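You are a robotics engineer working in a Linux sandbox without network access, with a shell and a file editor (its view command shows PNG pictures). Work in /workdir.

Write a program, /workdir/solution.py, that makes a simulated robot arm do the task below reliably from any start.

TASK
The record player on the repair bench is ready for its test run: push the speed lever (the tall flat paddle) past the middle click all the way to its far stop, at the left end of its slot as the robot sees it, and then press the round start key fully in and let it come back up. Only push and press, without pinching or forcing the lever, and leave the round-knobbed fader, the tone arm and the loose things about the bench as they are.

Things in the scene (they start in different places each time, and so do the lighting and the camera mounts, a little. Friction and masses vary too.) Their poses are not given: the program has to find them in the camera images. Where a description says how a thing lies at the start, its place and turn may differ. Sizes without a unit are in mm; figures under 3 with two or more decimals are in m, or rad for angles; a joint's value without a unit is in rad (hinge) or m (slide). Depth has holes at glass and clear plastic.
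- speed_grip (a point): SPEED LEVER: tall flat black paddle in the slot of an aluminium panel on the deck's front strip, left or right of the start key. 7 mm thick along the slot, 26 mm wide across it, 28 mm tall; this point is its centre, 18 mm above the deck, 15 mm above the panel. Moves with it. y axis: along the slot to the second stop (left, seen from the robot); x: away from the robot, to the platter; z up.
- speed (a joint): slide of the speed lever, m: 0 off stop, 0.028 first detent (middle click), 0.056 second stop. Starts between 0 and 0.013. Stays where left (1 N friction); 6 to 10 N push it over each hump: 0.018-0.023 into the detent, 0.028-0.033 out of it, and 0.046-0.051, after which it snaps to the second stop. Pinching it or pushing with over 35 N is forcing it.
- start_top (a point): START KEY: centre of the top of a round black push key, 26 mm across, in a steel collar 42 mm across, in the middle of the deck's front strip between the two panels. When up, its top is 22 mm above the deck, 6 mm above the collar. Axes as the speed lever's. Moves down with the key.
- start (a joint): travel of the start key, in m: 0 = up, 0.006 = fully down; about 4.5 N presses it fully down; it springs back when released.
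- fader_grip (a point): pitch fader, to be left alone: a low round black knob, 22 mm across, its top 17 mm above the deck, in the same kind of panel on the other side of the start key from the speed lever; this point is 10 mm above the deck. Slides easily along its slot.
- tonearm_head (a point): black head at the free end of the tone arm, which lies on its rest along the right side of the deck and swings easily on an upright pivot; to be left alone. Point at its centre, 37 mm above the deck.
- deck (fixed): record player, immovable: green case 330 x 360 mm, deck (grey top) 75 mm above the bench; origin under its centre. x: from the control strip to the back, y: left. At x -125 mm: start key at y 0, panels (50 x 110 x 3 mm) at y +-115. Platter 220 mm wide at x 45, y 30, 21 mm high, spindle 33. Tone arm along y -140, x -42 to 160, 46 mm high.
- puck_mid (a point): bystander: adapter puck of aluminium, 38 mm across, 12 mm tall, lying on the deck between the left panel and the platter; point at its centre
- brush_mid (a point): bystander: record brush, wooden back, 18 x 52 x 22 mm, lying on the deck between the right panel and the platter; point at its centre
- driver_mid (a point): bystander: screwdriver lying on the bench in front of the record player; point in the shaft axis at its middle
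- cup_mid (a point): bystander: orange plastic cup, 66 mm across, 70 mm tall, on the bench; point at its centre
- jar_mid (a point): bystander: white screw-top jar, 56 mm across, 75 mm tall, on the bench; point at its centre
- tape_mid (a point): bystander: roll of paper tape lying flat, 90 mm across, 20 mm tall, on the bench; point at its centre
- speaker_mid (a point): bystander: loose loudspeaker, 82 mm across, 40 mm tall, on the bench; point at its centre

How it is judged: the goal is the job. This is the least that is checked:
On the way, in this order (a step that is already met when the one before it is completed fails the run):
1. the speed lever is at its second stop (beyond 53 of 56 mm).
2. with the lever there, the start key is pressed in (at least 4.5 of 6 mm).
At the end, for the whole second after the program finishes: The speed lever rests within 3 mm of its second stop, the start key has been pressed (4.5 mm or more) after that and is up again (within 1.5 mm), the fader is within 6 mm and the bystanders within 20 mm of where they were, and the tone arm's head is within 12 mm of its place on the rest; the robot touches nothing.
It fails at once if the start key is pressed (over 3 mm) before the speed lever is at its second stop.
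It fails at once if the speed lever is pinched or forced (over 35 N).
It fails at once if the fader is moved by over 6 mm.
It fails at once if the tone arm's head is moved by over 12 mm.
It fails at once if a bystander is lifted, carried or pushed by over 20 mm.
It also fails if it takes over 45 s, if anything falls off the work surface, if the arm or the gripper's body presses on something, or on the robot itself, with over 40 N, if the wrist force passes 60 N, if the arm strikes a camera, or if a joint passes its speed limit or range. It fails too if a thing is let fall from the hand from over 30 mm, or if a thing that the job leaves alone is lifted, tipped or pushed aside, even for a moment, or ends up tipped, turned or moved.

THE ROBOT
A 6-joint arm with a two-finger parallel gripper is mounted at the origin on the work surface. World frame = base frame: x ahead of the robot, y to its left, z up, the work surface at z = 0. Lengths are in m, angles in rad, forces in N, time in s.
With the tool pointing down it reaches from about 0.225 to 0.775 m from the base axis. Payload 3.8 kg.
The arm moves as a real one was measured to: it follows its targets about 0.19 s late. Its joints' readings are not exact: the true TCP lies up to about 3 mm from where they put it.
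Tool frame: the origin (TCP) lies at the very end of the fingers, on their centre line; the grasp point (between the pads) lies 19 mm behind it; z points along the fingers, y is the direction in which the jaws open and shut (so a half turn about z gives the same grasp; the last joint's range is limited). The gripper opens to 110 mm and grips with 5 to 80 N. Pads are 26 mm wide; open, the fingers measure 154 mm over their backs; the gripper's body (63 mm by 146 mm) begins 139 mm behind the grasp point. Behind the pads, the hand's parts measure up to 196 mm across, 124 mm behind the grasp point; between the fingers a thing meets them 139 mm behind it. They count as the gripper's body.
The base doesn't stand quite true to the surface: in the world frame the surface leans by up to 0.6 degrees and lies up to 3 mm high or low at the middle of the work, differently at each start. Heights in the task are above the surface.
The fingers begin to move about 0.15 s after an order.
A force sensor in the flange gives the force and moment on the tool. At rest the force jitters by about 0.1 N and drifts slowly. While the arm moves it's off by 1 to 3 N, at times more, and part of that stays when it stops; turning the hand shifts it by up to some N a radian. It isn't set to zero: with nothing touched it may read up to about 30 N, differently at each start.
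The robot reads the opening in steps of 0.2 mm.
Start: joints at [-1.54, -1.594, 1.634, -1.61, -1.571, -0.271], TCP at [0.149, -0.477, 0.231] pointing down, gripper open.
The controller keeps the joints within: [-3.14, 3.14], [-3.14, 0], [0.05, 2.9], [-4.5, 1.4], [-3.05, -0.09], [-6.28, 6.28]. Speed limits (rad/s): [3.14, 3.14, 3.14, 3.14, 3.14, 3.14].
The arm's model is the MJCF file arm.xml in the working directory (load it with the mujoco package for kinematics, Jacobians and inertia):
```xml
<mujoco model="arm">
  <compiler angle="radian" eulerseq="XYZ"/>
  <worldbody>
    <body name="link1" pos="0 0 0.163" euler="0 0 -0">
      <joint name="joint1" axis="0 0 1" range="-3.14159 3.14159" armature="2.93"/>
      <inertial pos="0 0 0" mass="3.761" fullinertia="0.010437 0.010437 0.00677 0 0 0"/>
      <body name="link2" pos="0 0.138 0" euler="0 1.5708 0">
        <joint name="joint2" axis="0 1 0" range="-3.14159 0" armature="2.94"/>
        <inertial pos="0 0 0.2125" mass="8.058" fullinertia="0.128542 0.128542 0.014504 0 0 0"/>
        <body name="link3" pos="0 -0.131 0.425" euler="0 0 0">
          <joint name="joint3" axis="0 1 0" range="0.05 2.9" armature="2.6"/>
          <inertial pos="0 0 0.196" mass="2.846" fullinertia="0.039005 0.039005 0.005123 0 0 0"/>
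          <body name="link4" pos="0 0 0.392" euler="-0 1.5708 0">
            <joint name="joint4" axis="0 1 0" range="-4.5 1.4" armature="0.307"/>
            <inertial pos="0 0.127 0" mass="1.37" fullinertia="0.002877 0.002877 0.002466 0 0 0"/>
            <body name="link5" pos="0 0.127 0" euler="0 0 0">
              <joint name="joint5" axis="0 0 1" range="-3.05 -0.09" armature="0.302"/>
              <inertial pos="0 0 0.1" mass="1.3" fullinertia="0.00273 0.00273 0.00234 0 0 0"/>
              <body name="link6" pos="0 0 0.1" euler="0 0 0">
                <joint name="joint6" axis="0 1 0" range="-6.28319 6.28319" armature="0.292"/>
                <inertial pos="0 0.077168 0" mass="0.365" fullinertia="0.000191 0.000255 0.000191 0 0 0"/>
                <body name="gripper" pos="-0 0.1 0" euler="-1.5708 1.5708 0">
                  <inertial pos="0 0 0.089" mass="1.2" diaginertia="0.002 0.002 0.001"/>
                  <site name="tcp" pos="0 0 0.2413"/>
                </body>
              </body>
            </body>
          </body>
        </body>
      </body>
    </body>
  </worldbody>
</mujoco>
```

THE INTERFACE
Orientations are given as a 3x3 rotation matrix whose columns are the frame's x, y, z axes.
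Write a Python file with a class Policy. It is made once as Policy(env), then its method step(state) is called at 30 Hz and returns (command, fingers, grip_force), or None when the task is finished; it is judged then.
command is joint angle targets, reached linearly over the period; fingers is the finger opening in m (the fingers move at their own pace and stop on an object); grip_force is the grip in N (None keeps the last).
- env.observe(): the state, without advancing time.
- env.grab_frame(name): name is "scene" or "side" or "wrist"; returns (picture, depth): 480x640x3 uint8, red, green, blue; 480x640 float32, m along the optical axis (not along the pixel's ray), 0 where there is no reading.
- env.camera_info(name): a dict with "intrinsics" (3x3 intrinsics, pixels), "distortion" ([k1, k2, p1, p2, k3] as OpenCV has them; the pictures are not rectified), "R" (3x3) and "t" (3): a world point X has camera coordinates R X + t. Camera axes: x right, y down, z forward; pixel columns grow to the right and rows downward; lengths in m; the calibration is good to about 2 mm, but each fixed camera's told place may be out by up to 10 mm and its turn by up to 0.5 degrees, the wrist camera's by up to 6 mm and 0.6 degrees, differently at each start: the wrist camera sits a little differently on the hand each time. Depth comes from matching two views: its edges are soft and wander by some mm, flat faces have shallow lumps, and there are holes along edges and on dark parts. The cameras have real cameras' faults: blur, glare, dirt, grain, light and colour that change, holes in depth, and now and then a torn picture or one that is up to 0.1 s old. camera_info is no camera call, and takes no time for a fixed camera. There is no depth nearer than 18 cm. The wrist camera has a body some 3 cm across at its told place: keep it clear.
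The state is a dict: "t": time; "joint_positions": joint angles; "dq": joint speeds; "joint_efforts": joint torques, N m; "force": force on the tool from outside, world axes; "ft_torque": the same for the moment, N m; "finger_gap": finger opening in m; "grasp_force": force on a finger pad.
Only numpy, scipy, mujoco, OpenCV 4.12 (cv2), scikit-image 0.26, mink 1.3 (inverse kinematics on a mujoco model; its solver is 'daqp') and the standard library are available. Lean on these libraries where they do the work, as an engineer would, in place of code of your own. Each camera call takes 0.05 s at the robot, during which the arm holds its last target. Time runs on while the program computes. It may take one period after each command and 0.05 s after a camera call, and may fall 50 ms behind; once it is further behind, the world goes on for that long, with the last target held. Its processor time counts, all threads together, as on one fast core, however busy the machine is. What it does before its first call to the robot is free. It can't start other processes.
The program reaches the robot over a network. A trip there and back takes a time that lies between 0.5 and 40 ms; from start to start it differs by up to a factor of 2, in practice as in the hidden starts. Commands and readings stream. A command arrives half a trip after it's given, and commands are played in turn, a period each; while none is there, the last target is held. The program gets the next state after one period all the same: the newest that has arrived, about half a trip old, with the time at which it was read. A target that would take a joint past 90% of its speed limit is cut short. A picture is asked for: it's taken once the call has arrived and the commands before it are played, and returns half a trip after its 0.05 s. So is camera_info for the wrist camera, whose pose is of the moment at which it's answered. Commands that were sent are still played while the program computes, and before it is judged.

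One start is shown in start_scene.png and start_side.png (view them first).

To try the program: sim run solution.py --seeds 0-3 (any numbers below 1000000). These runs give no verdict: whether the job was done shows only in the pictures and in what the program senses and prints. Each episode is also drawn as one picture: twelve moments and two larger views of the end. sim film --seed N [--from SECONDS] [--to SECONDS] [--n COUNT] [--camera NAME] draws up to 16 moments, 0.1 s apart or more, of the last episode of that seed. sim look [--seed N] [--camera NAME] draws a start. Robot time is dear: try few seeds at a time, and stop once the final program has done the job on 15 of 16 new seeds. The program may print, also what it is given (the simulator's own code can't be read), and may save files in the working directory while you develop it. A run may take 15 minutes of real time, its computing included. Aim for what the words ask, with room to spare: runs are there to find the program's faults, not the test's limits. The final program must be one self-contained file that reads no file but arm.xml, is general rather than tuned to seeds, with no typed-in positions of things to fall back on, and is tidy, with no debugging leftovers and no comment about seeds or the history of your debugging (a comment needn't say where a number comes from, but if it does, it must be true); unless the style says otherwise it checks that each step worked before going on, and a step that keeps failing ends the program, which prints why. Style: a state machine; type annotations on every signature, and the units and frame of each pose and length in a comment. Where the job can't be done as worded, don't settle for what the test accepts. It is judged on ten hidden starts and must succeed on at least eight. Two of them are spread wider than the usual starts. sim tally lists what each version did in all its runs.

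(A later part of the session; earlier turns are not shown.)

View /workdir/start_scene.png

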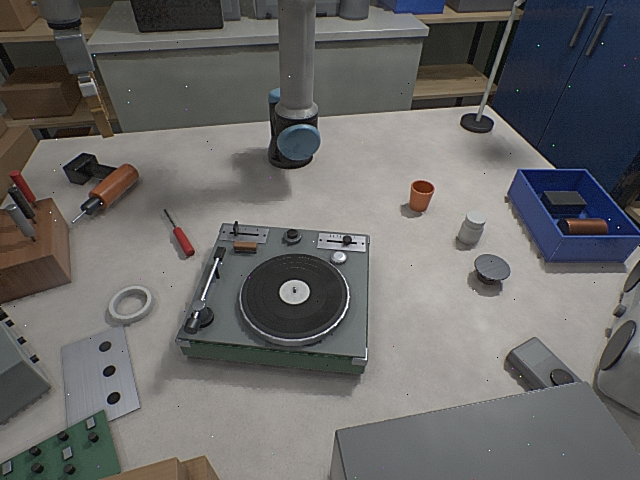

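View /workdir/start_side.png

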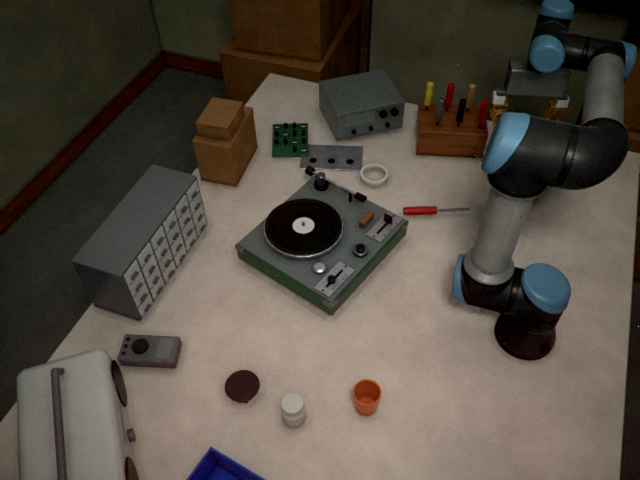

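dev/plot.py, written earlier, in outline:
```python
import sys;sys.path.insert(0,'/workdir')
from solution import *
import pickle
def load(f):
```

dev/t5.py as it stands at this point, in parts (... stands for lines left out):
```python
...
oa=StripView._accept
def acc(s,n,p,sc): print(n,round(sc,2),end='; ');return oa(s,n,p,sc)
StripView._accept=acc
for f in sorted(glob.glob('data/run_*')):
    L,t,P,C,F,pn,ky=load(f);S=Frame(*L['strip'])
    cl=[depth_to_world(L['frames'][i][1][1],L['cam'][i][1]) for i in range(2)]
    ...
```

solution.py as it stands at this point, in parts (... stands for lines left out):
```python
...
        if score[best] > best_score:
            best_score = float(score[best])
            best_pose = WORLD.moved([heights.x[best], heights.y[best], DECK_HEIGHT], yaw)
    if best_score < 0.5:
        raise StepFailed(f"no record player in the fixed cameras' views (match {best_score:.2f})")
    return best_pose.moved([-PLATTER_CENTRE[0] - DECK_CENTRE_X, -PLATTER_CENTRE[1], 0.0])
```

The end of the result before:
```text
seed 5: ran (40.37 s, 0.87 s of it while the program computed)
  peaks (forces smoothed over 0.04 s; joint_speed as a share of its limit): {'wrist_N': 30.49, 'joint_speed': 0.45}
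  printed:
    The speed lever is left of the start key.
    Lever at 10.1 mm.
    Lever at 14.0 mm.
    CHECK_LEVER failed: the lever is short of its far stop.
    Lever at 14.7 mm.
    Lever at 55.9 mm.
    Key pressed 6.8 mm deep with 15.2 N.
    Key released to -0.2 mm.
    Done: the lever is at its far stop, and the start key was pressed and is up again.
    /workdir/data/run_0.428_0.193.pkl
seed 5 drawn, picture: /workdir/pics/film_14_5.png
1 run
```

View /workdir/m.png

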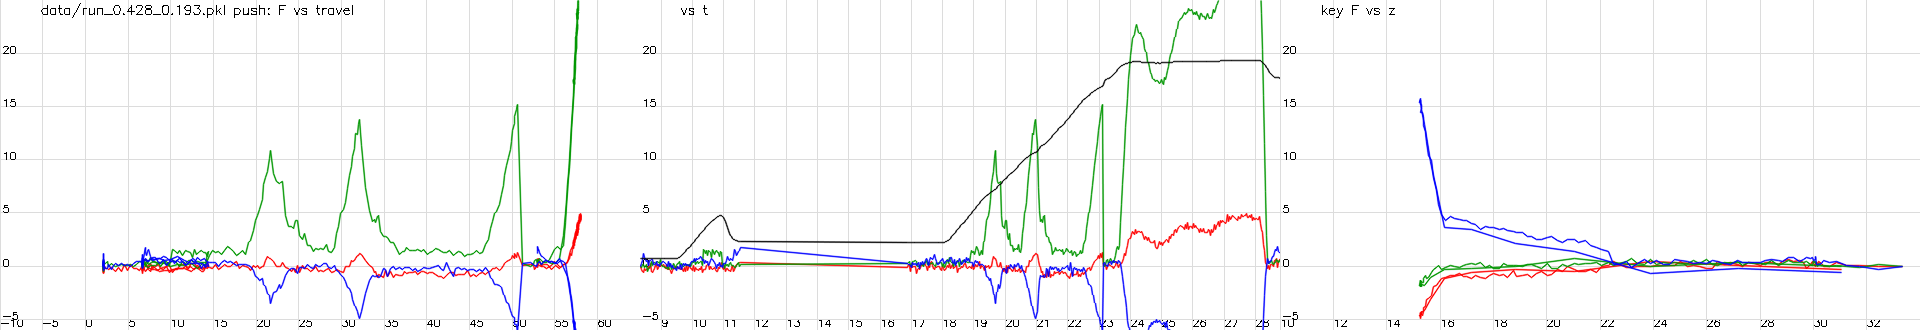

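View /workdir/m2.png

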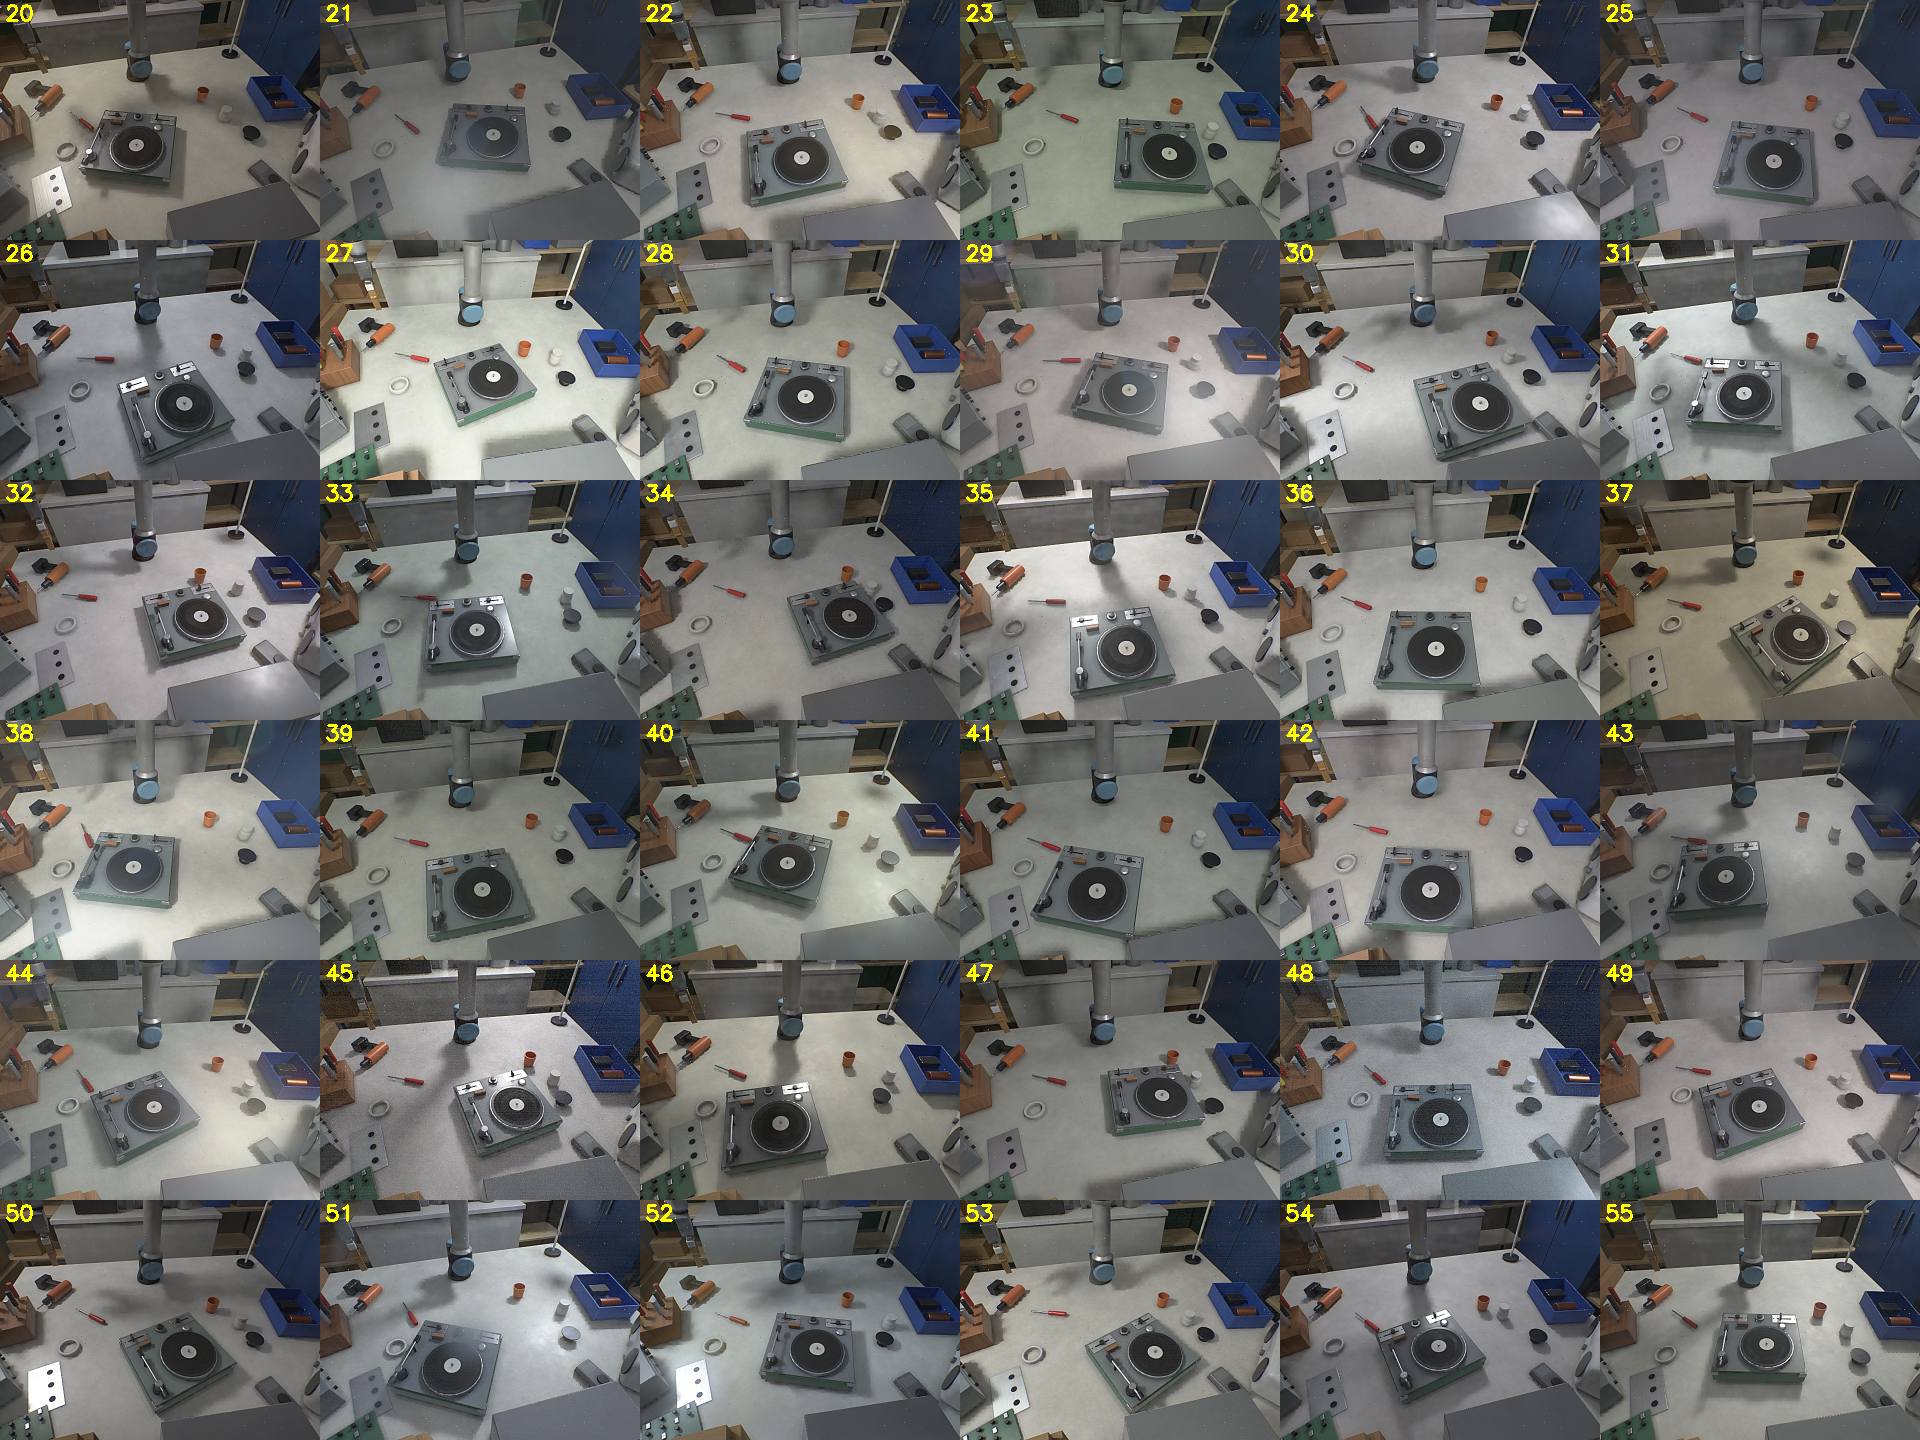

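```bash
cd /workdir; rm data/run_*; cat solution.py dev/wrap.py > dev/logged.py; for s in 37 45 34; do sim run dev/logged.py --seeds $s; done; python dev/plot.py data/run_*; python dev/t5.py | tail -6
cat > dev/t7.py <<'E'
from plot import *
import glob
for f in sorted(glob.glob('data/run_*')):
    L,t,P,C,F,pn,ky=load(f)
    cl=[depth_to_world(L['frames'][i][1][1],L['cam'][i][1]) for i in range(2)]
    src=open('solution.py').read().replace("if best_score < 0.5","if print('deck',best_score)");import types;m=types.ModuleType('mm');sys.modules['mm']=m;exec(src,m.__dict__);m.find_deck(cl)
    print([round((L['frames'][k][1][1][:230]==0).mean(),3) for k in range(2,len(L['frames']),3)])
E
python dev/t7.py
```

View /workdir/m.png

```bash
cd /workdir; cat solution.py
```

```text
seed 37: ran (28.86 s, 0.74 s of it while the program computed)
  peaks (forces smoothed over 0.04 s; joint_speed as a share of its limit): {'wrist_N': 15.77, 'joint_speed': 0.42}
  printed:
    The speed lever is right of the start key.
    Lever at 5.9 mm.
    Lever at 56.9 mm.
    Key pressed 7.1 mm deep with 13.8 N.
    Key released to -0.2 mm.
    Done: the lever is at its far stop, and the start key was pressed and is up again.
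    /workdir/data/run_0.557_0.051.pkl
seed 37 drawn, picture: /workdir/pics/film_15_37.png
1 run
seed 45: ran (28.16 s, 0.78 s of it while the program computed)
  peaks (forces smoothed over 0.04 s; joint_speed as a share of its limit): {'wrist_N': 16.67, 'joint_speed': 0.42}
  printed:
    The speed lever is left of the start key.
    Lever at 13.3 mm.
    Lever at 56.4 mm.
    Key pressed 6.2 mm deep with 14.7 N.
    Key released to -0.1 mm.
    Done: the lever is at its far stop, and the start key was pressed and is up again.
    /workdir/data/run_0.495_0.073.pkl
seed 45 drawn, picture: /workdir/pics/film_16_45.png
1 run
seed 34: ran (29.2 s, 0.76 s of it while the program computed)
  peaks (forces smoothed over 0.04 s; joint_speed as a share of its limit): {'wrist_N': 16.63, 'joint_speed': 0.43}
  printed:
    The speed lever is left of the start key.
    Lever at 8.4 mm.
    Lever at 56.7 mm.
    Key pressed 7.3 mm deep with 15.3 N.
    Key released to 0.0 mm.
    Done: the lever is at its far stop, and the start key was pressed and is up again.
    /workdir/data/run_0.485_0.155.pkl
seed 34 drawn, picture: /workdir/pics/film_17_34.png
1 run
[-3. -6.  4.] 0.0 | [-3. -6.  4.] 0.0 | [-9. -4.  4.] -2.0 | 
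start key 0.93; panel 0.9; panel 0.92; [0.69, 0.06]panel 0.95; speed lever 0.86; panel 0.96; speed lever 0.88; start key 0.96; start key 0.95; 
[-2. -0.  1.] 0.5 | [-7.  1.  1.] 0.5 | [8. 9. 1.] -1.5 | 
start key 0.94; panel 0.9; panel 0.92; [0.76, 0.11]panel 0.96; speed lever 0.86; panel 0.96; speed lever 0.79; start key 0.94; start key 0.94; 
[ 2. -1.  5.] -0.8 | [4. 3. 5.] -0.8 | [ 2. -1.  5.] -0.8 | 
start key 0.94; panel 0.9; panel 0.89; [0.12, 0.69]panel 0.97; speed lever 0.88; panel 0.95; speed lever 0.78; start key 0.95; start key 0.93; 
deck 0.9131466746330261
[np.float64(0.01), np.float64(0.009), np.float64(0.01), np.float64(0.009), np.float64(0.011)]
deck 0.9109205007553101
[np.float64(0.009), np.float64(0.009), np.float64(0.008), np.float64(0.01), np.float64(0.01)]
deck 0.9203884601593018
[np.float64(0.009), np.float64(0.008), np.float64(0.008), np.float64(0.011), np.float64(0.01)]
```

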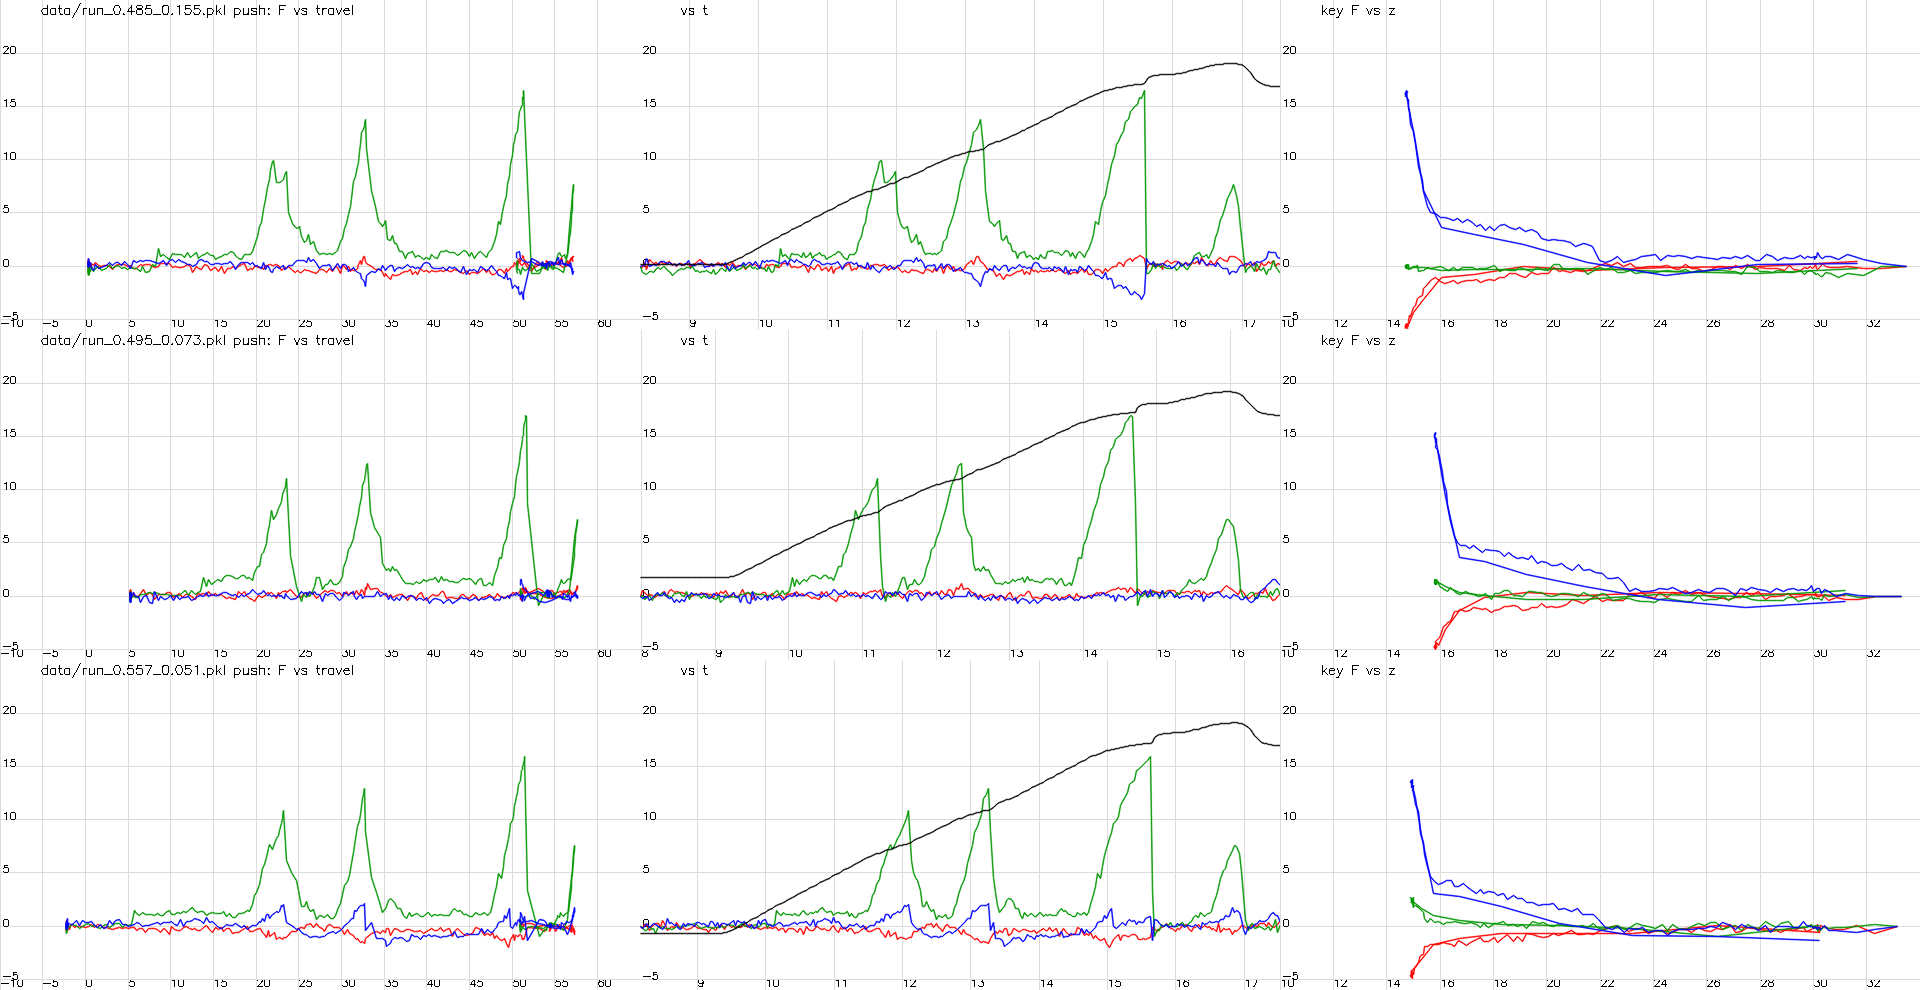

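```text
"""Push a record player's speed lever to its far stop, then press its start key.

The fixed cameras find the player, the wrist camera measures its controls before and after
each action, and the shut fingers do the work under force control.

Units: m, rad, N and s throughout. Frames:
  world  the robot's base frame.
  tool   origin at the TCP, z along the fingers, y along the jaws' travel.
  strip  origin on the deck's top under the start key's centre, x towards the platter,
         y to the left (the way the lever is pushed), z up.
"""
from __future__ import annotations

from collections import Counter, deque
from collections.abc import Callable, Generator
from dataclasses import dataclass
from enum import Enum, auto
from typing import Any

import cv2
import mink
import mujoco
import numpy as np
from numpy.typing import ArrayLike, NDArray
from scipy import ndimage
from scipy.spatial.transform import Rotation

Array = NDArray[np.float64]
Mask = NDArray[np.bool_]

# The record player, in m. Heights are above the deck's top unless said otherwise.
DECK_HEIGHT = 0.075  # above the bench
DECK_SIZE = (0.330, 0.360)  # along strip x, y
DECK_CENTRE_X = 0.125  # strip frame
PLATTER_CENTRE = (0.045, 0.030)  # from the deck's centre, along strip x, y
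PLATTER_DIAMETER = 0.220
PLATTER_TOP = 0.021
PANEL_SIZE = (0.050, 0.110)  # along strip x, y
PANEL_Y = 0.115  # strip frame, to either side
PANEL_TOP = 0.003
PADDLE_SIZE = (0.026, 0.007)  # along strip x, y
PADDLE_TOP = 0.032
KNOB_TOP = 0.017
COLLAR_DIAMETER = 0.042
COLLAR_TOP = 0.016
KEY_DIAMETER = 0.026
KEY_TOP = 0.022
KEY_TRAVEL = 0.006
KEY_UP_TOLERANCE = 0.0015
LEVER_TRAVEL = 0.056  # from the off stop; the travel is centred on the panel
LEVER_LAST_HUMP = (0.046, 0.051)  # from the off stop
LEVER_TOLERANCE = 0.002

# The hand.
PERIOD = 1 / 30  # s
HAND_DOWN = np.diag([-1.0, 1.0, -1.0])  # tool axes in the strip frame
CAMERA_Y = 0.024  # m, tool frame
FINGER_HALF_WIDTH = 0.013  # m, along tool x
FINGER_BACK = 0.013  # m, tool y of the finger's back where it meets the paddle
UNSEEN_TIP = 0.0045  # m, tool z: the end of the fingers is too thin to show in depth
GRIP_FORCE = 20.0  # N, holds the empty fingers shut

# Where the TCP goes, in m, strip frame unless said otherwise.
TRANSIT_Z = 0.280  # world frame: where the swing from the start pose ends
VIEW_X = -0.050  # keeps the fingers from hiding the controls
SURVEY_Z = 0.130  # the whole strip is in view
TRAVEL_Z = 0.065  # above all that stands on the deck
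PUSH_Z = 0.014
CLEARANCE = 0.008  # from a control, before feeling for it
OVERRUN = 0.010  # past a stop's expected place, before ceasing to feel for it

# How far a control is looked for from its expected place, in m along strip x and y.
ROUGH_SLACK = 0.040  # by the fixed cameras
FINE_SLACK = 0.010  # by the wrist camera

# Forces, in N, against the way the hand moves.
TOUCH_FORCE = 5.0  # more than the sensor errs in slow motion
LEVER_CEILINGS = (18.0, 23.0, 28.0)  # each only if the lever stalls at the last; 35 is forcing it
KEY_BOTTOM_FORCE = 9.0  # twice what the key's spring takes

# Speeds of the TCP, in m/s.
MOVE_SPEED = 0.2  # on average, in free air
LOWER_SPEED = 0.020
PUSH_SPEED = 0.011
SEAT_SPEED = 0.006
PRESS_SPEED = 0.007

SETTLE_TIME = 0.45  # s, for the arm to catch up with its target
STALL_TIME = 1.0  # s, of pushing at nearly the ceiling force before giving up
MAX_TRIES = 3


class StepFailed(Exception):
    """A step did not work; the message says why."""


class State(Enum):
    FIND_DECK = auto()
    SURVEY = auto()
    READ_LEVER = auto()
    PUSH_LEVER = auto()
    CHECK_LEVER = auto()
    READ_KEY = auto()
    PRESS_KEY = auto()
    CHECK_KEY = auto()
    DONE = auto()


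# A failed state is tried again, except that these go back to take a new look first.
RETRY_FROM = {
    State.PUSH_LEVER: State.READ_LEVER,
    State.CHECK_LEVER: State.READ_LEVER,
    State.PRESS_KEY: State.READ_KEY,
}

Motion = Generator[Array, None, None]  # yields joint targets in rad, one per period
Step = Generator[Array, None, State]  # the same, and returns the next state


@dataclass(frozen=True)
class Frame:
    """A pose in the world frame."""

    origin: Array  # m
    axes: Array  # rotation matrix

    def to_world(self, points: ArrayLike) -> Array:
        return np.asarray(points) @ self.axes.T + self.origin

    def to_local(self, points: ArrayLike) -> Array:
        return (np.asarray(points) - self.origin) @ self.axes

    def moved(self, shift: ArrayLike, yaw: float = 0.0) -> Frame:
        """This frame shifted (m) and then turned about z (rad), both in its own axes."""
        return Frame(self.to_world(shift), self.axes @ Rotation.from_euler("z", yaw).as_matrix())


WORLD = Frame(np.zeros(3), np.eye(3))


# ---------------------------------------------------------------- perception


def depth_to_world(depth: NDArray[np.float32], camera: dict[str, Any]) -> Array:
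    """The points (N x 3, m, world frame) of a depth picture (m)."""
    rows, cols = np.nonzero(depth > 0)
    if len(rows) == 0:
        return np.empty((0, 3))
    pixels = np.column_stack([cols, rows]).astype(np.float32)[:, None]
    rays = cv2.undistortPoints(pixels, camera["intrinsics"], camera["distortion"])[:, 0]
    points = np.column_stack([rays, np.ones(len(rays))]) * depth[rows, cols, None]
    return (points - camera["t"]) @ camera["R"]


def fit_plane(points: Array, bands: tuple[float, ...]) -> Array:
    """(a, b, c) of the level-ish plane z = ax + by + c (m) on which most of the points lie.

    Each round fits the points that lie within the next band (m) of the last fit.
    """
    if len(points) < 500:
        raise StepFailed("too few depth readings to fit a surface")
    design = np.column_stack([points[:, :2], np.ones(len(points))])
    plane = np.array([0.0, 0.0, np.median(points[:, 2])])
    for band in bands:
        near = np.abs(points[:, 2] - design @ plane) < band
        plane = np.linalg.lstsq(design[near], points[near, 2], rcond=None)[0]
    return plane


def above_plane(points: Array, plane: Array) -> Array:
    """The points (m) with z replaced by their height above the plane."""
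    return np.column_stack([points[:, :2], points[:, 2] - points[:, :2] @ plane[:2] - plane[2]])


@dataclass(frozen=True)
class Outline:
    """A flat shape, in the axes of the height map in which it is looked for."""

    outside: Callable[[Array, Array], Array]  # (x, y) in m -> m outside the shape, < 0 inside
    reach: float  # m, no part of it is further from its origin


def disc(diameter: float) -> Outline:
    """A circle (m) about the origin."""
    return Outline(lambda x, y: np.hypot(x, y) - diameter / 2, diameter / 2)


def box(size: tuple[float, float], centre: tuple[float, float] = (0.0, 0.0),
        yaw: float = 0.0) -> Outline:
    """A rectangle (m along x, y) about `centre` (m), then turned about the origin (rad)."""
    def outside(x: Array, y: Array) -> Array:
        along = np.cos(yaw) * x + np.sin(yaw) * y - centre[0]
        across = np.cos(yaw) * y - np.sin(yaw) * x - centre[1]
        return np.maximum(np.abs(along) - size[0] / 2, np.abs(across) - size[1] / 2)

    return Outline(outside, float(np.hypot(*size) / 2 + np.hypot(*centre)))


class HeightMap:
    """Mean heights (m) on a grid; all lengths are in m, in the frame of the given points."""

    def __init__(self, points: Array, x_range: tuple[float, float],
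                 y_range: tuple[float, float], cell: float) -> None:
        self.cell = cell
        self.corner = np.array([x_range[0], y_range[0]])
        shape = (round((x_range[1] - x_range[0]) / cell), round((y_range[1] - y_range[0]) / cell))
        index = np.floor((points[:, :2] - self.corner) / cell).astype(int)
        inside = np.all((index >= 0) & (index < shape), axis=1)
        flat = np.ravel_multi_index(index[inside].T, shape)
        count = np.bincount(flat, minlength=shape[0] * shape[1]).reshape(shape)
        total = np.bincount(flat, points[inside, 2], count.size).reshape(shape)
        self.seen: Mask = count > 0
        self.height: Array = total / np.maximum(count, 1)
        self.x, self.y = (np.indices(shape) + 0.5) * cell + self.corner[:, None, None]

    def match(self, outline: Outline, level: float, rim: float) -> Array:
        """Score each cell as the place of a shape that rises above `level`.

        1: all inside the outline is higher and all within `rim` round it is lower; 0: flat.
        Holes count for neither.
        """
        half = int(np.ceil((outline.reach + 1.5 * rim) / self.cell))
        distance = outline.outside(*(np.mgrid[-half:half + 1, -half:half + 1] * self.cell))
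        inside, around = distance <= 0, (distance > 0) & (distance <= rim)
        kernel = (inside / inside.sum() - around / around.sum()) / 2
        votes = np.where(self.height > level, 1.0, -1.0) * self.seen
        return cv2.filter2D(votes.astype(np.float32), -1, kernel.astype(np.float32),
                            borderType=cv2.BORDER_CONSTANT)

    def peak(self, score: Array, centre: ArrayLike, slack: ArrayLike) -> tuple[Array, float]:
        """Place (x, y) and value of the best score within `slack` (x, y) of `centre`."""
        (centre_x, centre_y), (slack_x, slack_y) = centre, slack
        allowed = (np.abs(self.x - centre_x) <= slack_x) & (np.abs(self.y - centre_y) <= slack_y)
        score = np.where(allowed, score, -1.0)
        best = np.unravel_index(np.argmax(score), score.shape)
        excess = np.maximum(score - score[best] + 0.1, 0.0)
        labels, _ = ndimage.label(excess > 0)
        index = np.array(ndimage.center_of_mass(excess, labels, labels[best]))
        return self.corner + (index + 0.5) * self.cell, float(score[best])


def find_deck(clouds: list[Array]) -> Frame:
    """The rough strip frame from the fixed cameras' points (m, world frame)."""
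    x_range, y_range = (0.0, 1.1), (-0.7, 0.7)  # m, world frame: the bench ahead of the robot
    levelled = []
    for points in clouds:
        points = points[(points[:, 0] > x_range[0]) & (points[:, 0] < x_range[1])
                        & (points[:, 1] > y_range[0]) & (points[:, 1] < y_range[1])]
        bench = fit_plane(points[np.abs(points[:, 2]) < DECK_HEIGHT / 2], (0.02, 0.01, 0.005))
        points = above_plane(points, bench)
        levelled.append(points[points[:, 2] < 2 * DECK_HEIGHT])
    heights = HeightMap(np.vstack(levelled), x_range, y_range, cell=0.005)

    # Both shapes are placed by the platter's centre, so that their scores add up cell by cell.
    best_score, best_pose = -1.0, WORLD
    platter = heights.match(disc(PLATTER_DIAMETER), DECK_HEIGHT + PLATTER_TOP / 2, rim=0.02)
    for yaw in np.radians(np.arange(-90, 90, 2)):
        outline = box(DECK_SIZE, (-PLATTER_CENTRE[0], -PLATTER_CENTRE[1]), yaw)
        case = heights.match(outline, DECK_HEIGHT / 2, rim=0.03)
        score = (case + platter) / 2
        best = np.unravel_index(np.argmax(score), score.shape)
        if score[best] > best_score:
            best_score = float(score[best])
            best_pose = WORLD.moved([heights.x[best], heights.y[best], DECK_HEIGHT], yaw)
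    if best_score < 0.5:
        raise StepFailed(f"no record player in the fixed cameras' views (match {best_score:.2f})")
    return best_pose.moved([-PLATTER_CENTRE[0] - DECK_CENTRE_X, -PLATTER_CENTRE[1], 0.0])


def fingertip_error(points: Array) -> Array:
    """How far (m, tool frame) the wrist camera misplaces the shut fingers' tip.

    The points (m, tool frame) show the wedge-shaped side of the fingers that faces the camera.
    """
    side = points[(np.abs(points[:, 0] + FINGER_HALF_WIDTH) < 0.015)
                  & (np.abs(points[:, 1]) < 0.035) & (points[:, 2] < 0.02)]
    if len(side) < 500:
        raise StepFailed("the fingertips are not seen in the wrist camera's depth")
    side_x = np.median(side[:, 0])
    side = side[np.abs(side[:, 0] - side_x) < 0.002]
    error = np.array([side_x + FINGER_HALF_WIDTH, np.percentile(side[:, 1], [5, 95]).mean(),
                      np.percentile(side[:, 2], 99) + UNSEEN_TIP])
    if np.abs(error).max() > 0.015:
        raise StepFailed(f"the fingertips are seen too far from their place ({error.round(3)} m)")
    return error


class StripView:
    """A wrist view of the control strip. Lengths are in m, in the strip frame as then believed."""

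    def __init__(self, points: Array) -> None:
        reach_x, reach_y = 0.07, 0.21  # of the mapped patch, from the key
        points = points[(np.abs(points[:, 0]) < reach_x) & (np.abs(points[:, 1]) < reach_y)
                        & (points[:, 2] > -0.03) & (points[:, 2] < PADDLE_TOP + 0.02)]
        off_panels = (points[:, 0] > 0.035) | (np.abs(points[:, 1]) < 0.05)
        self.plane = fit_plane(points[off_panels], (0.008, 0.004, 0.002, 0.001))
        self.heights = HeightMap(above_plane(points, self.plane),
                                 (-reach_x, reach_x), (-reach_y, reach_y), cell=0.001)

    def on_deck(self, place: Array) -> Array:
        """The point of the deck's top at a place (x, y)."""
        return np.append(place, place @ self.plane[:2] + self.plane[2])

    def key(self, slack: float) -> Array:
        """The deck under the start key's centre, looked for within `slack` of the origin."""
        score = self.heights.match(disc(COLLAR_DIAMETER), COLLAR_TOP / 2, rim=0.006)
        return self._accept("start key", *self.heights.peak(score, (0.0, 0.0), (slack, slack)))

    def key_travel(self, key: Array) -> float:
        """How far the top of the key at the given place is below its raised height."""
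        radius = np.hypot(self.heights.x - key[0], self.heights.y - key[1])
        top = self.heights.seen & (radius < KEY_DIAMETER / 3)
        if top.sum() < 10:
            raise StepFailed("no depth on the start key's top")
        return KEY_TOP - float(np.median(self.heights.height[top]))

    def panel(self, y: float, slack: float) -> Array:
        """The deck under a panel's centre, looked for within `slack` of (0, y)."""
        score = self.heights.match(box(PANEL_SIZE), PANEL_TOP / 2, rim=0.005)
        return self._accept("panel", *self.heights.peak(score, (0.0, y), (slack, slack)))

    def paddle_match(self, panel: Array) -> tuple[Array, float]:
        """Place (x, y) and score of what on a panel looks most like the paddle."""
        score = self.heights.match(box(PADDLE_SIZE), (KNOB_TOP + PADDLE_TOP) / 2, rim=0.004)
        return self.heights.peak(score, panel[:2], (FINE_SLACK / 2, LEVER_TRAVEL / 2 + FINE_SLACK))

    def paddle(self, panel: Array) -> Array:
        """The deck under the centre of the paddle on a panel."""
        return self._accept("speed lever", *self.paddle_match(panel))

    def _accept(self, name: str, place: Array, score: float) -> Array:
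        if score < 0.3:
            raise StepFailed(f"the {name} is not seen (match {score:.2f})")
        return self.on_deck(place)


# ---------------------------------------------------------------- the arm


class Kinematics:
    """Joint angles (rad) to and from the tool's pose (world frame)."""

    def __init__(self) -> None:
        self._configuration = mink.Configuration(mujoco.MjModel.from_xml_path("arm.xml"))
        self._task = mink.FrameTask("tcp", "site", position_cost=1.0, orientation_cost=1.0)

    def forward(self, joints: Array) -> Frame:
        self._configuration.update(joints)
        pose = self._configuration.get_transform_frame_to_world("tcp", "site")
        return Frame(pose.translation(), pose.rotation().as_matrix())

    def inverse(self, tool: Frame, near: Array) -> Array:
        self._configuration.update(near)
        self._task.set_target(
            mink.SE3.from_rotation_and_translation(mink.SO3.from_matrix(tool.axes), tool.origin))
        for _ in range(50):
            velocity = mink.solve_ik(self._configuration, [self._task], 1.0, "daqp", damping=1e-6)
            share = 0.3 / max(0.3, np.abs(velocity).max())  # steps of 0.3 rad at most
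            self._configuration.integrate_inplace(velocity, share)
            if np.linalg.norm(self._task.compute_error(self._configuration)) < 2e-5:
                return self._configuration.q.copy()
        raise StepFailed(f"{tool.origin.round(3)} is out of reach")


def ease(duration: float) -> Array:
    """Minimum-jerk shares of a way that takes `duration` (s), one per period."""
    count = int(np.ceil(duration / PERIOD))
    u = np.arange(1, count + 1) / count
    return u**3 * (10 - 15 * u + 6 * u**2)


class Policy:
    """The state machine. Each state is a generator of joint targets that returns the next state."""

    def __init__(self, env: Any) -> None:
        self.env = env
        self.kinematics = Kinematics()
        self.reading: dict[str, Any] = {}  # the robot's latest state
        self.forces: deque[Array] = deque(maxlen=6)  # N, world axes, the latest readings
        self.tare = np.zeros(3)  # N, world axes, the reading with nothing touched
        self.joints = np.zeros(6)  # rad, the last target
        self.strip = WORLD  # pose of the strip frame, once the deck is found
        self.panel = np.zeros(3)  # m, strip frame: the deck under the centre of the lever's panel
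        self.key = np.zeros(3)  # m, strip frame: the deck under the key's centre
        self.travel = 0.0  # m, the lever's distance from its off stop
        self.state = State.FIND_DECK
        self.failures: Counter[State] = Counter()
        self.program = self._run()

    def step(self, state: dict[str, Any]) -> tuple[Array, float, float] | None:
        self.reading = state
        self.forces.append(np.asarray(state["force"]))
        joints = next(self.program, None)
        return None if joints is None else (joints, 0.0, GRIP_FORCE)

    def _run(self) -> Motion:
        steps: dict[State, Callable[[], Step]] = {
            State.FIND_DECK: self._find_deck,
            State.SURVEY: self._survey,
            State.READ_LEVER: self._read_lever,
            State.PUSH_LEVER: self._push_lever,
            State.CHECK_LEVER: self._check_lever,
            State.READ_KEY: self._read_key,
            State.PRESS_KEY: self._press_key,
            State.CHECK_KEY: self._check_key,
        }
        self.joints = np.array(self.reading["joint_positions"])
        while self.state is not State.DONE:
            try:
                self.state = yield from steps[self.state]()
            except StepFailed as reason:
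                self.failures[self.state] += 1
                print(f"{self.state.name} failed: {reason}.")
                if self.failures[self.state] == MAX_TRIES:
                    print(f"Giving up: {self.state.name} failed {MAX_TRIES} times.")
                    return
                self.state = RETRY_FROM.get(self.state, self.state)
        print("Done: the lever is at its far stop, and the start key was pressed and is up again.")

    # ------------------------------------------------------------ states

    def _find_deck(self) -> Step:
        """Find the record player roughly, with the fixed cameras."""
        yield from self._hold(0.1)
        clouds = [depth_to_world(self.env.grab_frame(name)[1], self.env.camera_info(name))
                  for name in ("scene", "side")]
        self.strip = find_deck(clouds)
        return State.SURVEY

    def _survey(self) -> Step:
        """Look at the whole strip, refine its frame and tell the lever from the fader."""
        above = self.strip.to_world([VIEW_X, -CAMERA_Y, 0.0])  # m, world frame
        above[2] = TRANSIT_Z
        yield from self._swing(Frame(above, self.strip.axes @ HAND_DOWN))
        view = yield from self._look(0.0, SURVEY_Z)
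        key = view.key(ROUGH_SLACK)  # m, in the rough strip frame, as are the panels
        left, right = (view.panel(key[1] + y, ROUGH_SLACK) for y in (PANEL_Y, -PANEL_Y))
        span = left - right
        misfit = max(abs(np.linalg.norm(span) - 2 * PANEL_Y),
                     np.linalg.norm((left + right) / 2 - key))  # m
        if misfit > FINE_SLACK:
            raise StepFailed("the key and the panels are not laid out as on the record player")
        left_lead = view.paddle_match(left)[1] - view.paddle_match(right)[1]
        if abs(left_lead) < 0.15:
            raise StepFailed("cannot tell the speed lever from the fader")
        self.panel = np.array([0.0, np.copysign(PANEL_Y, left_lead), 0.0])
        self.strip = self.strip.moved(key, np.arctan2(-span[0], span[1]))
        print(f"The speed lever is {'left' if left_lead > 0 else 'right'} of the start key.")
        return State.READ_LEVER

    def _read_lever(self) -> Step:
        """See from close up where the lever stands."""
        at_stop = yield from self._measure_lever()
        return State.READ_KEY if at_stop else State.PUSH_LEVER

    def _push_lever(self) -> Step:
        """Push the paddle with the back of one finger over its humps and seat it on the far stop."""
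        start = self._tcp_for(self.travel - CLEARANCE)  # m, strip frame
        yield from self._move(np.append(start[:2], TRAVEL_Z))
        yield from self._move(start + [0.0, 0.0, PADDLE_TOP + CLEARANCE - PUSH_Z])
        yield from self._take_tare()
        blocked = yield from self._feel(start, LOWER_SPEED, 3 * TOUCH_FORCE,
                                        lambda load: load > 1.5 * TOUCH_FORCE)
        if blocked:
            yield from self._rise()
            raise StepFailed("the fingers met something on the way down beside the lever")

        end = self._tcp_for(LEVER_TRAVEL + OVERRUN)  # m, strip frame
        yield from self._take_tare()
        if self.travel > LEVER_LAST_HUMP[1] or (yield from self._cross_humps(end)):
            yield from self._hold(SETTLE_TIME / 2)
            yield from self._feel(end, SEAT_SPEED, 2 * TOUCH_FORCE, lambda load: load > TOUCH_FORCE)
        yield from self._move(self._target() - [0.0, CLEARANCE, 0.0])
        yield from self._rise()
        self.travel = LEVER_TRAVEL  # where the next look expects it
        return State.CHECK_LEVER

    def _check_lever(self) -> Step:
        """See that the lever rests at its far stop."""
        if not (yield from self._measure_lever()):
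            raise StepFailed("the lever is short of its far stop")
        return State.READ_KEY

    def _read_key(self) -> Step:
        """See from close up where the key is."""
        view = yield from self._look(0.0, TRAVEL_Z)
        self.key = view.key(FINE_SLACK)
        return State.PRESS_KEY

    def _press_key(self) -> Step:
        """Press the key with the fingertips until it bottoms, and let it go."""
        bottom = self.key + [0.0, 0.0, KEY_TOP - KEY_TRAVEL]  # m, strip frame
        yield from self._move(np.append(self.key[:2], TRAVEL_Z))
        yield from self._move(self.key + [0.0, 0.0, KEY_TOP + CLEARANCE])
        yield from self._take_tare()
        yield from self._feel(bottom - [0.0, 0.0, OVERRUN], PRESS_SPEED, 1.2 * KEY_BOTTOM_FORCE,
                              lambda load: load > KEY_BOTTOM_FORCE)
        yield from self._hold(SETTLE_TIME)
        load = self._load(np.array([0.0, 0.0, -1.0]))
        depth = KEY_TRAVEL + bottom[2] - self._tcp()[2]  # m below the raised key's top as seen
        yield from self._rise()
        print(f"Key pressed {depth * 1e3:.1f} mm deep with {load:.1f} N.")
        if load < 0.9 * KEY_BOTTOM_FORCE or depth < KEY_TRAVEL / 2:
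            raise StepFailed("the key did not bottom")
        return State.CHECK_KEY

    def _check_key(self) -> Step:
        """See that the key has come back up."""
        view = yield from self._look(0.0, TRAVEL_Z)
        travel = view.key_travel(view.key(FINE_SLACK))
        print(f"Key released to {travel * 1e3:.1f} mm.")
        if travel > KEY_UP_TOLERANCE:
            raise StepFailed("the key has not come back up")
        return State.DONE

    # ------------------------------------------------------------ sensing

    def _look(self, y: float, z: float) -> Generator[Array, None, StripView]:
        """View the strip with the camera over `y` and the TCP at height `z` (m, strip frame).

        Each retry looks from 0.02 m higher, which moves glare and holes.
        """
        yield from self._move([VIEW_X, y - CAMERA_Y, z + 0.02 * self.failures[self.state]])
        yield from self._hold(SETTLE_TIME)
        _, median, highest = np.sort([self.env.grab_frame("wrist")[1] for _ in range(3)], axis=0)
        depth = np.where(median > 0, median, highest)  # m; a hole only where all three have one
        points = depth_to_world(depth, self.env.camera_info("wrist"))
        tool = self.kinematics.forward(self.env.observe()["joint_positions"])
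        points -= tool.axes @ fingertip_error(tool.to_local(points))
        return StripView(self.strip.to_local(points))

    def _measure_lever(self) -> Generator[Array, None, bool]:
        """Measure the lever from above where it should be; True if it is at its far stop."""
        view = yield from self._look(self.panel[1] - LEVER_TRAVEL / 2 + self.travel, TRAVEL_Z)
        self.panel = view.panel(self.panel[1], FINE_SLACK)
        self.travel = float(view.paddle(self.panel)[1] - self.panel[1] + LEVER_TRAVEL / 2)
        print(f"Lever at {self.travel * 1e3:.1f} mm.")
        return self.travel > LEVER_TRAVEL - LEVER_TOLERANCE

    def _take_tare(self) -> Motion:
        """Come to rest, touching nothing, and note what the force sensor reads."""
        yield from self._hold(SETTLE_TIME)
        self.tare = np.mean(self.forces, axis=0)

    def _load(self, direction: Array) -> float:
        """The force (N) with which the hand pushes along a unit vector (strip axes)."""
        force = (self.forces[-1] + self.forces[-2]) / 2 - self.tare
        return -float(force @ self.strip.axes @ direction)

    def _tcp(self) -> Array:
        """Where the TCP is (m, strip frame)."""
        return self.strip.to_local(self.kinematics.forward(self.reading["joint_positions"]).origin)

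    def _target(self) -> Array:
        """Where the TCP was last sent (m, strip frame)."""
        return self.strip.to_local(self.kinematics.forward(self.joints).origin)

    def _tcp_for(self, travel: float) -> Array:
        """The TCP (m, strip frame) at which the finger just touches a lever at `travel` (m)."""
        return self.panel + [0.0, travel - (LEVER_TRAVEL + PADDLE_SIZE[1]) / 2 - FINGER_BACK, PUSH_Z]

    # ------------------------------------------------------------ motion

    def _aim(self, point: Array) -> Array:
        """Set the joint target (rad) that puts the TCP at a point (m, strip frame), hand down."""
        tool = Frame(self.strip.to_world(point), self.strip.axes @ HAND_DOWN)
        self.joints = self.kinematics.inverse(tool, self.joints)
        return self.joints

    def _hold(self, duration: float) -> Motion:
        """Keep the last target for `duration` (s)."""
        for _ in range(round(duration / PERIOD)):
            yield self.joints

    def _swing(self, tool: Frame) -> Motion:
        """Go to a tool pose (world frame) in joint space, at under 1 rad/s on average."""
        start, goal = self.joints, self.kinematics.inverse(tool, self.joints)
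        for share in ease(0.5 + np.abs(goal - start).max()):
            self.joints = start + share * (goal - start)
            yield self.joints

    def _move(self, point: ArrayLike) -> Motion:
        """Take the TCP straight to a point (m, strip frame)."""
        start = self._target()
        way = np.asarray(point) - start
        for share in ease(0.35 + np.linalg.norm(way) / MOVE_SPEED):
            yield self._aim(start + share * way)

    def _rise(self) -> Motion:
        """Lift the fingers straight up, clear of everything on the deck."""
        yield from self._move(np.append(self._target()[:2], TRAVEL_Z))

    def _cross_humps(self, end: Array) -> Generator[Array, None, bool]:
        """Push the lever towards `end` (m, strip frame); True once it snaps off its last hump."""
        hump_y = self._tcp_for(LEVER_LAST_HUMP[0] - CLEARANCE / 2)[1]  # m, strip frame
        peak = 0.0  # N, the greatest load since the TCP passed hump_y

        def snapped(load: float) -> bool:
            nonlocal peak
            if self._tcp()[1] > hump_y:
                peak = max(peak, load)
            return peak > TOUCH_FORCE and load < peak / 3

        for ceiling in LEVER_CEILINGS:
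            if (yield from self._feel(end, PUSH_SPEED, ceiling, snapped)):
                return True
        return False

    def _feel(self, point: Array, speed: float, ceiling: float,
              arrived: Callable[[float], bool]) -> Generator[Array, None, bool]:
        """Advance the TCP towards a point (m, strip frame) until `arrived(load in N)`.

        The hand goes at `speed` (m/s) when free, slows in step with the load, stands still at
        `ceiling` (N) and gives way beyond it. Returns False if it reaches the point or stalls.
        """
        start = self._target()
        length = float(np.linalg.norm(point - start))
        if length < 0.0002:  # m, already there
            return False
        direction = (point - start) / length
        gone = stalled = 0.0  # m, s
        while gone < length and stalled < STALL_TIME:
            load = self._load(direction)
            if arrived(load):
                return True
            stalled = stalled + PERIOD if load > 0.9 * ceiling else 0.0
            gone = min(length, gone + speed * PERIOD * min(1.0, 1 - load / ceiling))
            yield self._aim(start + gone * direction)
        return False
```

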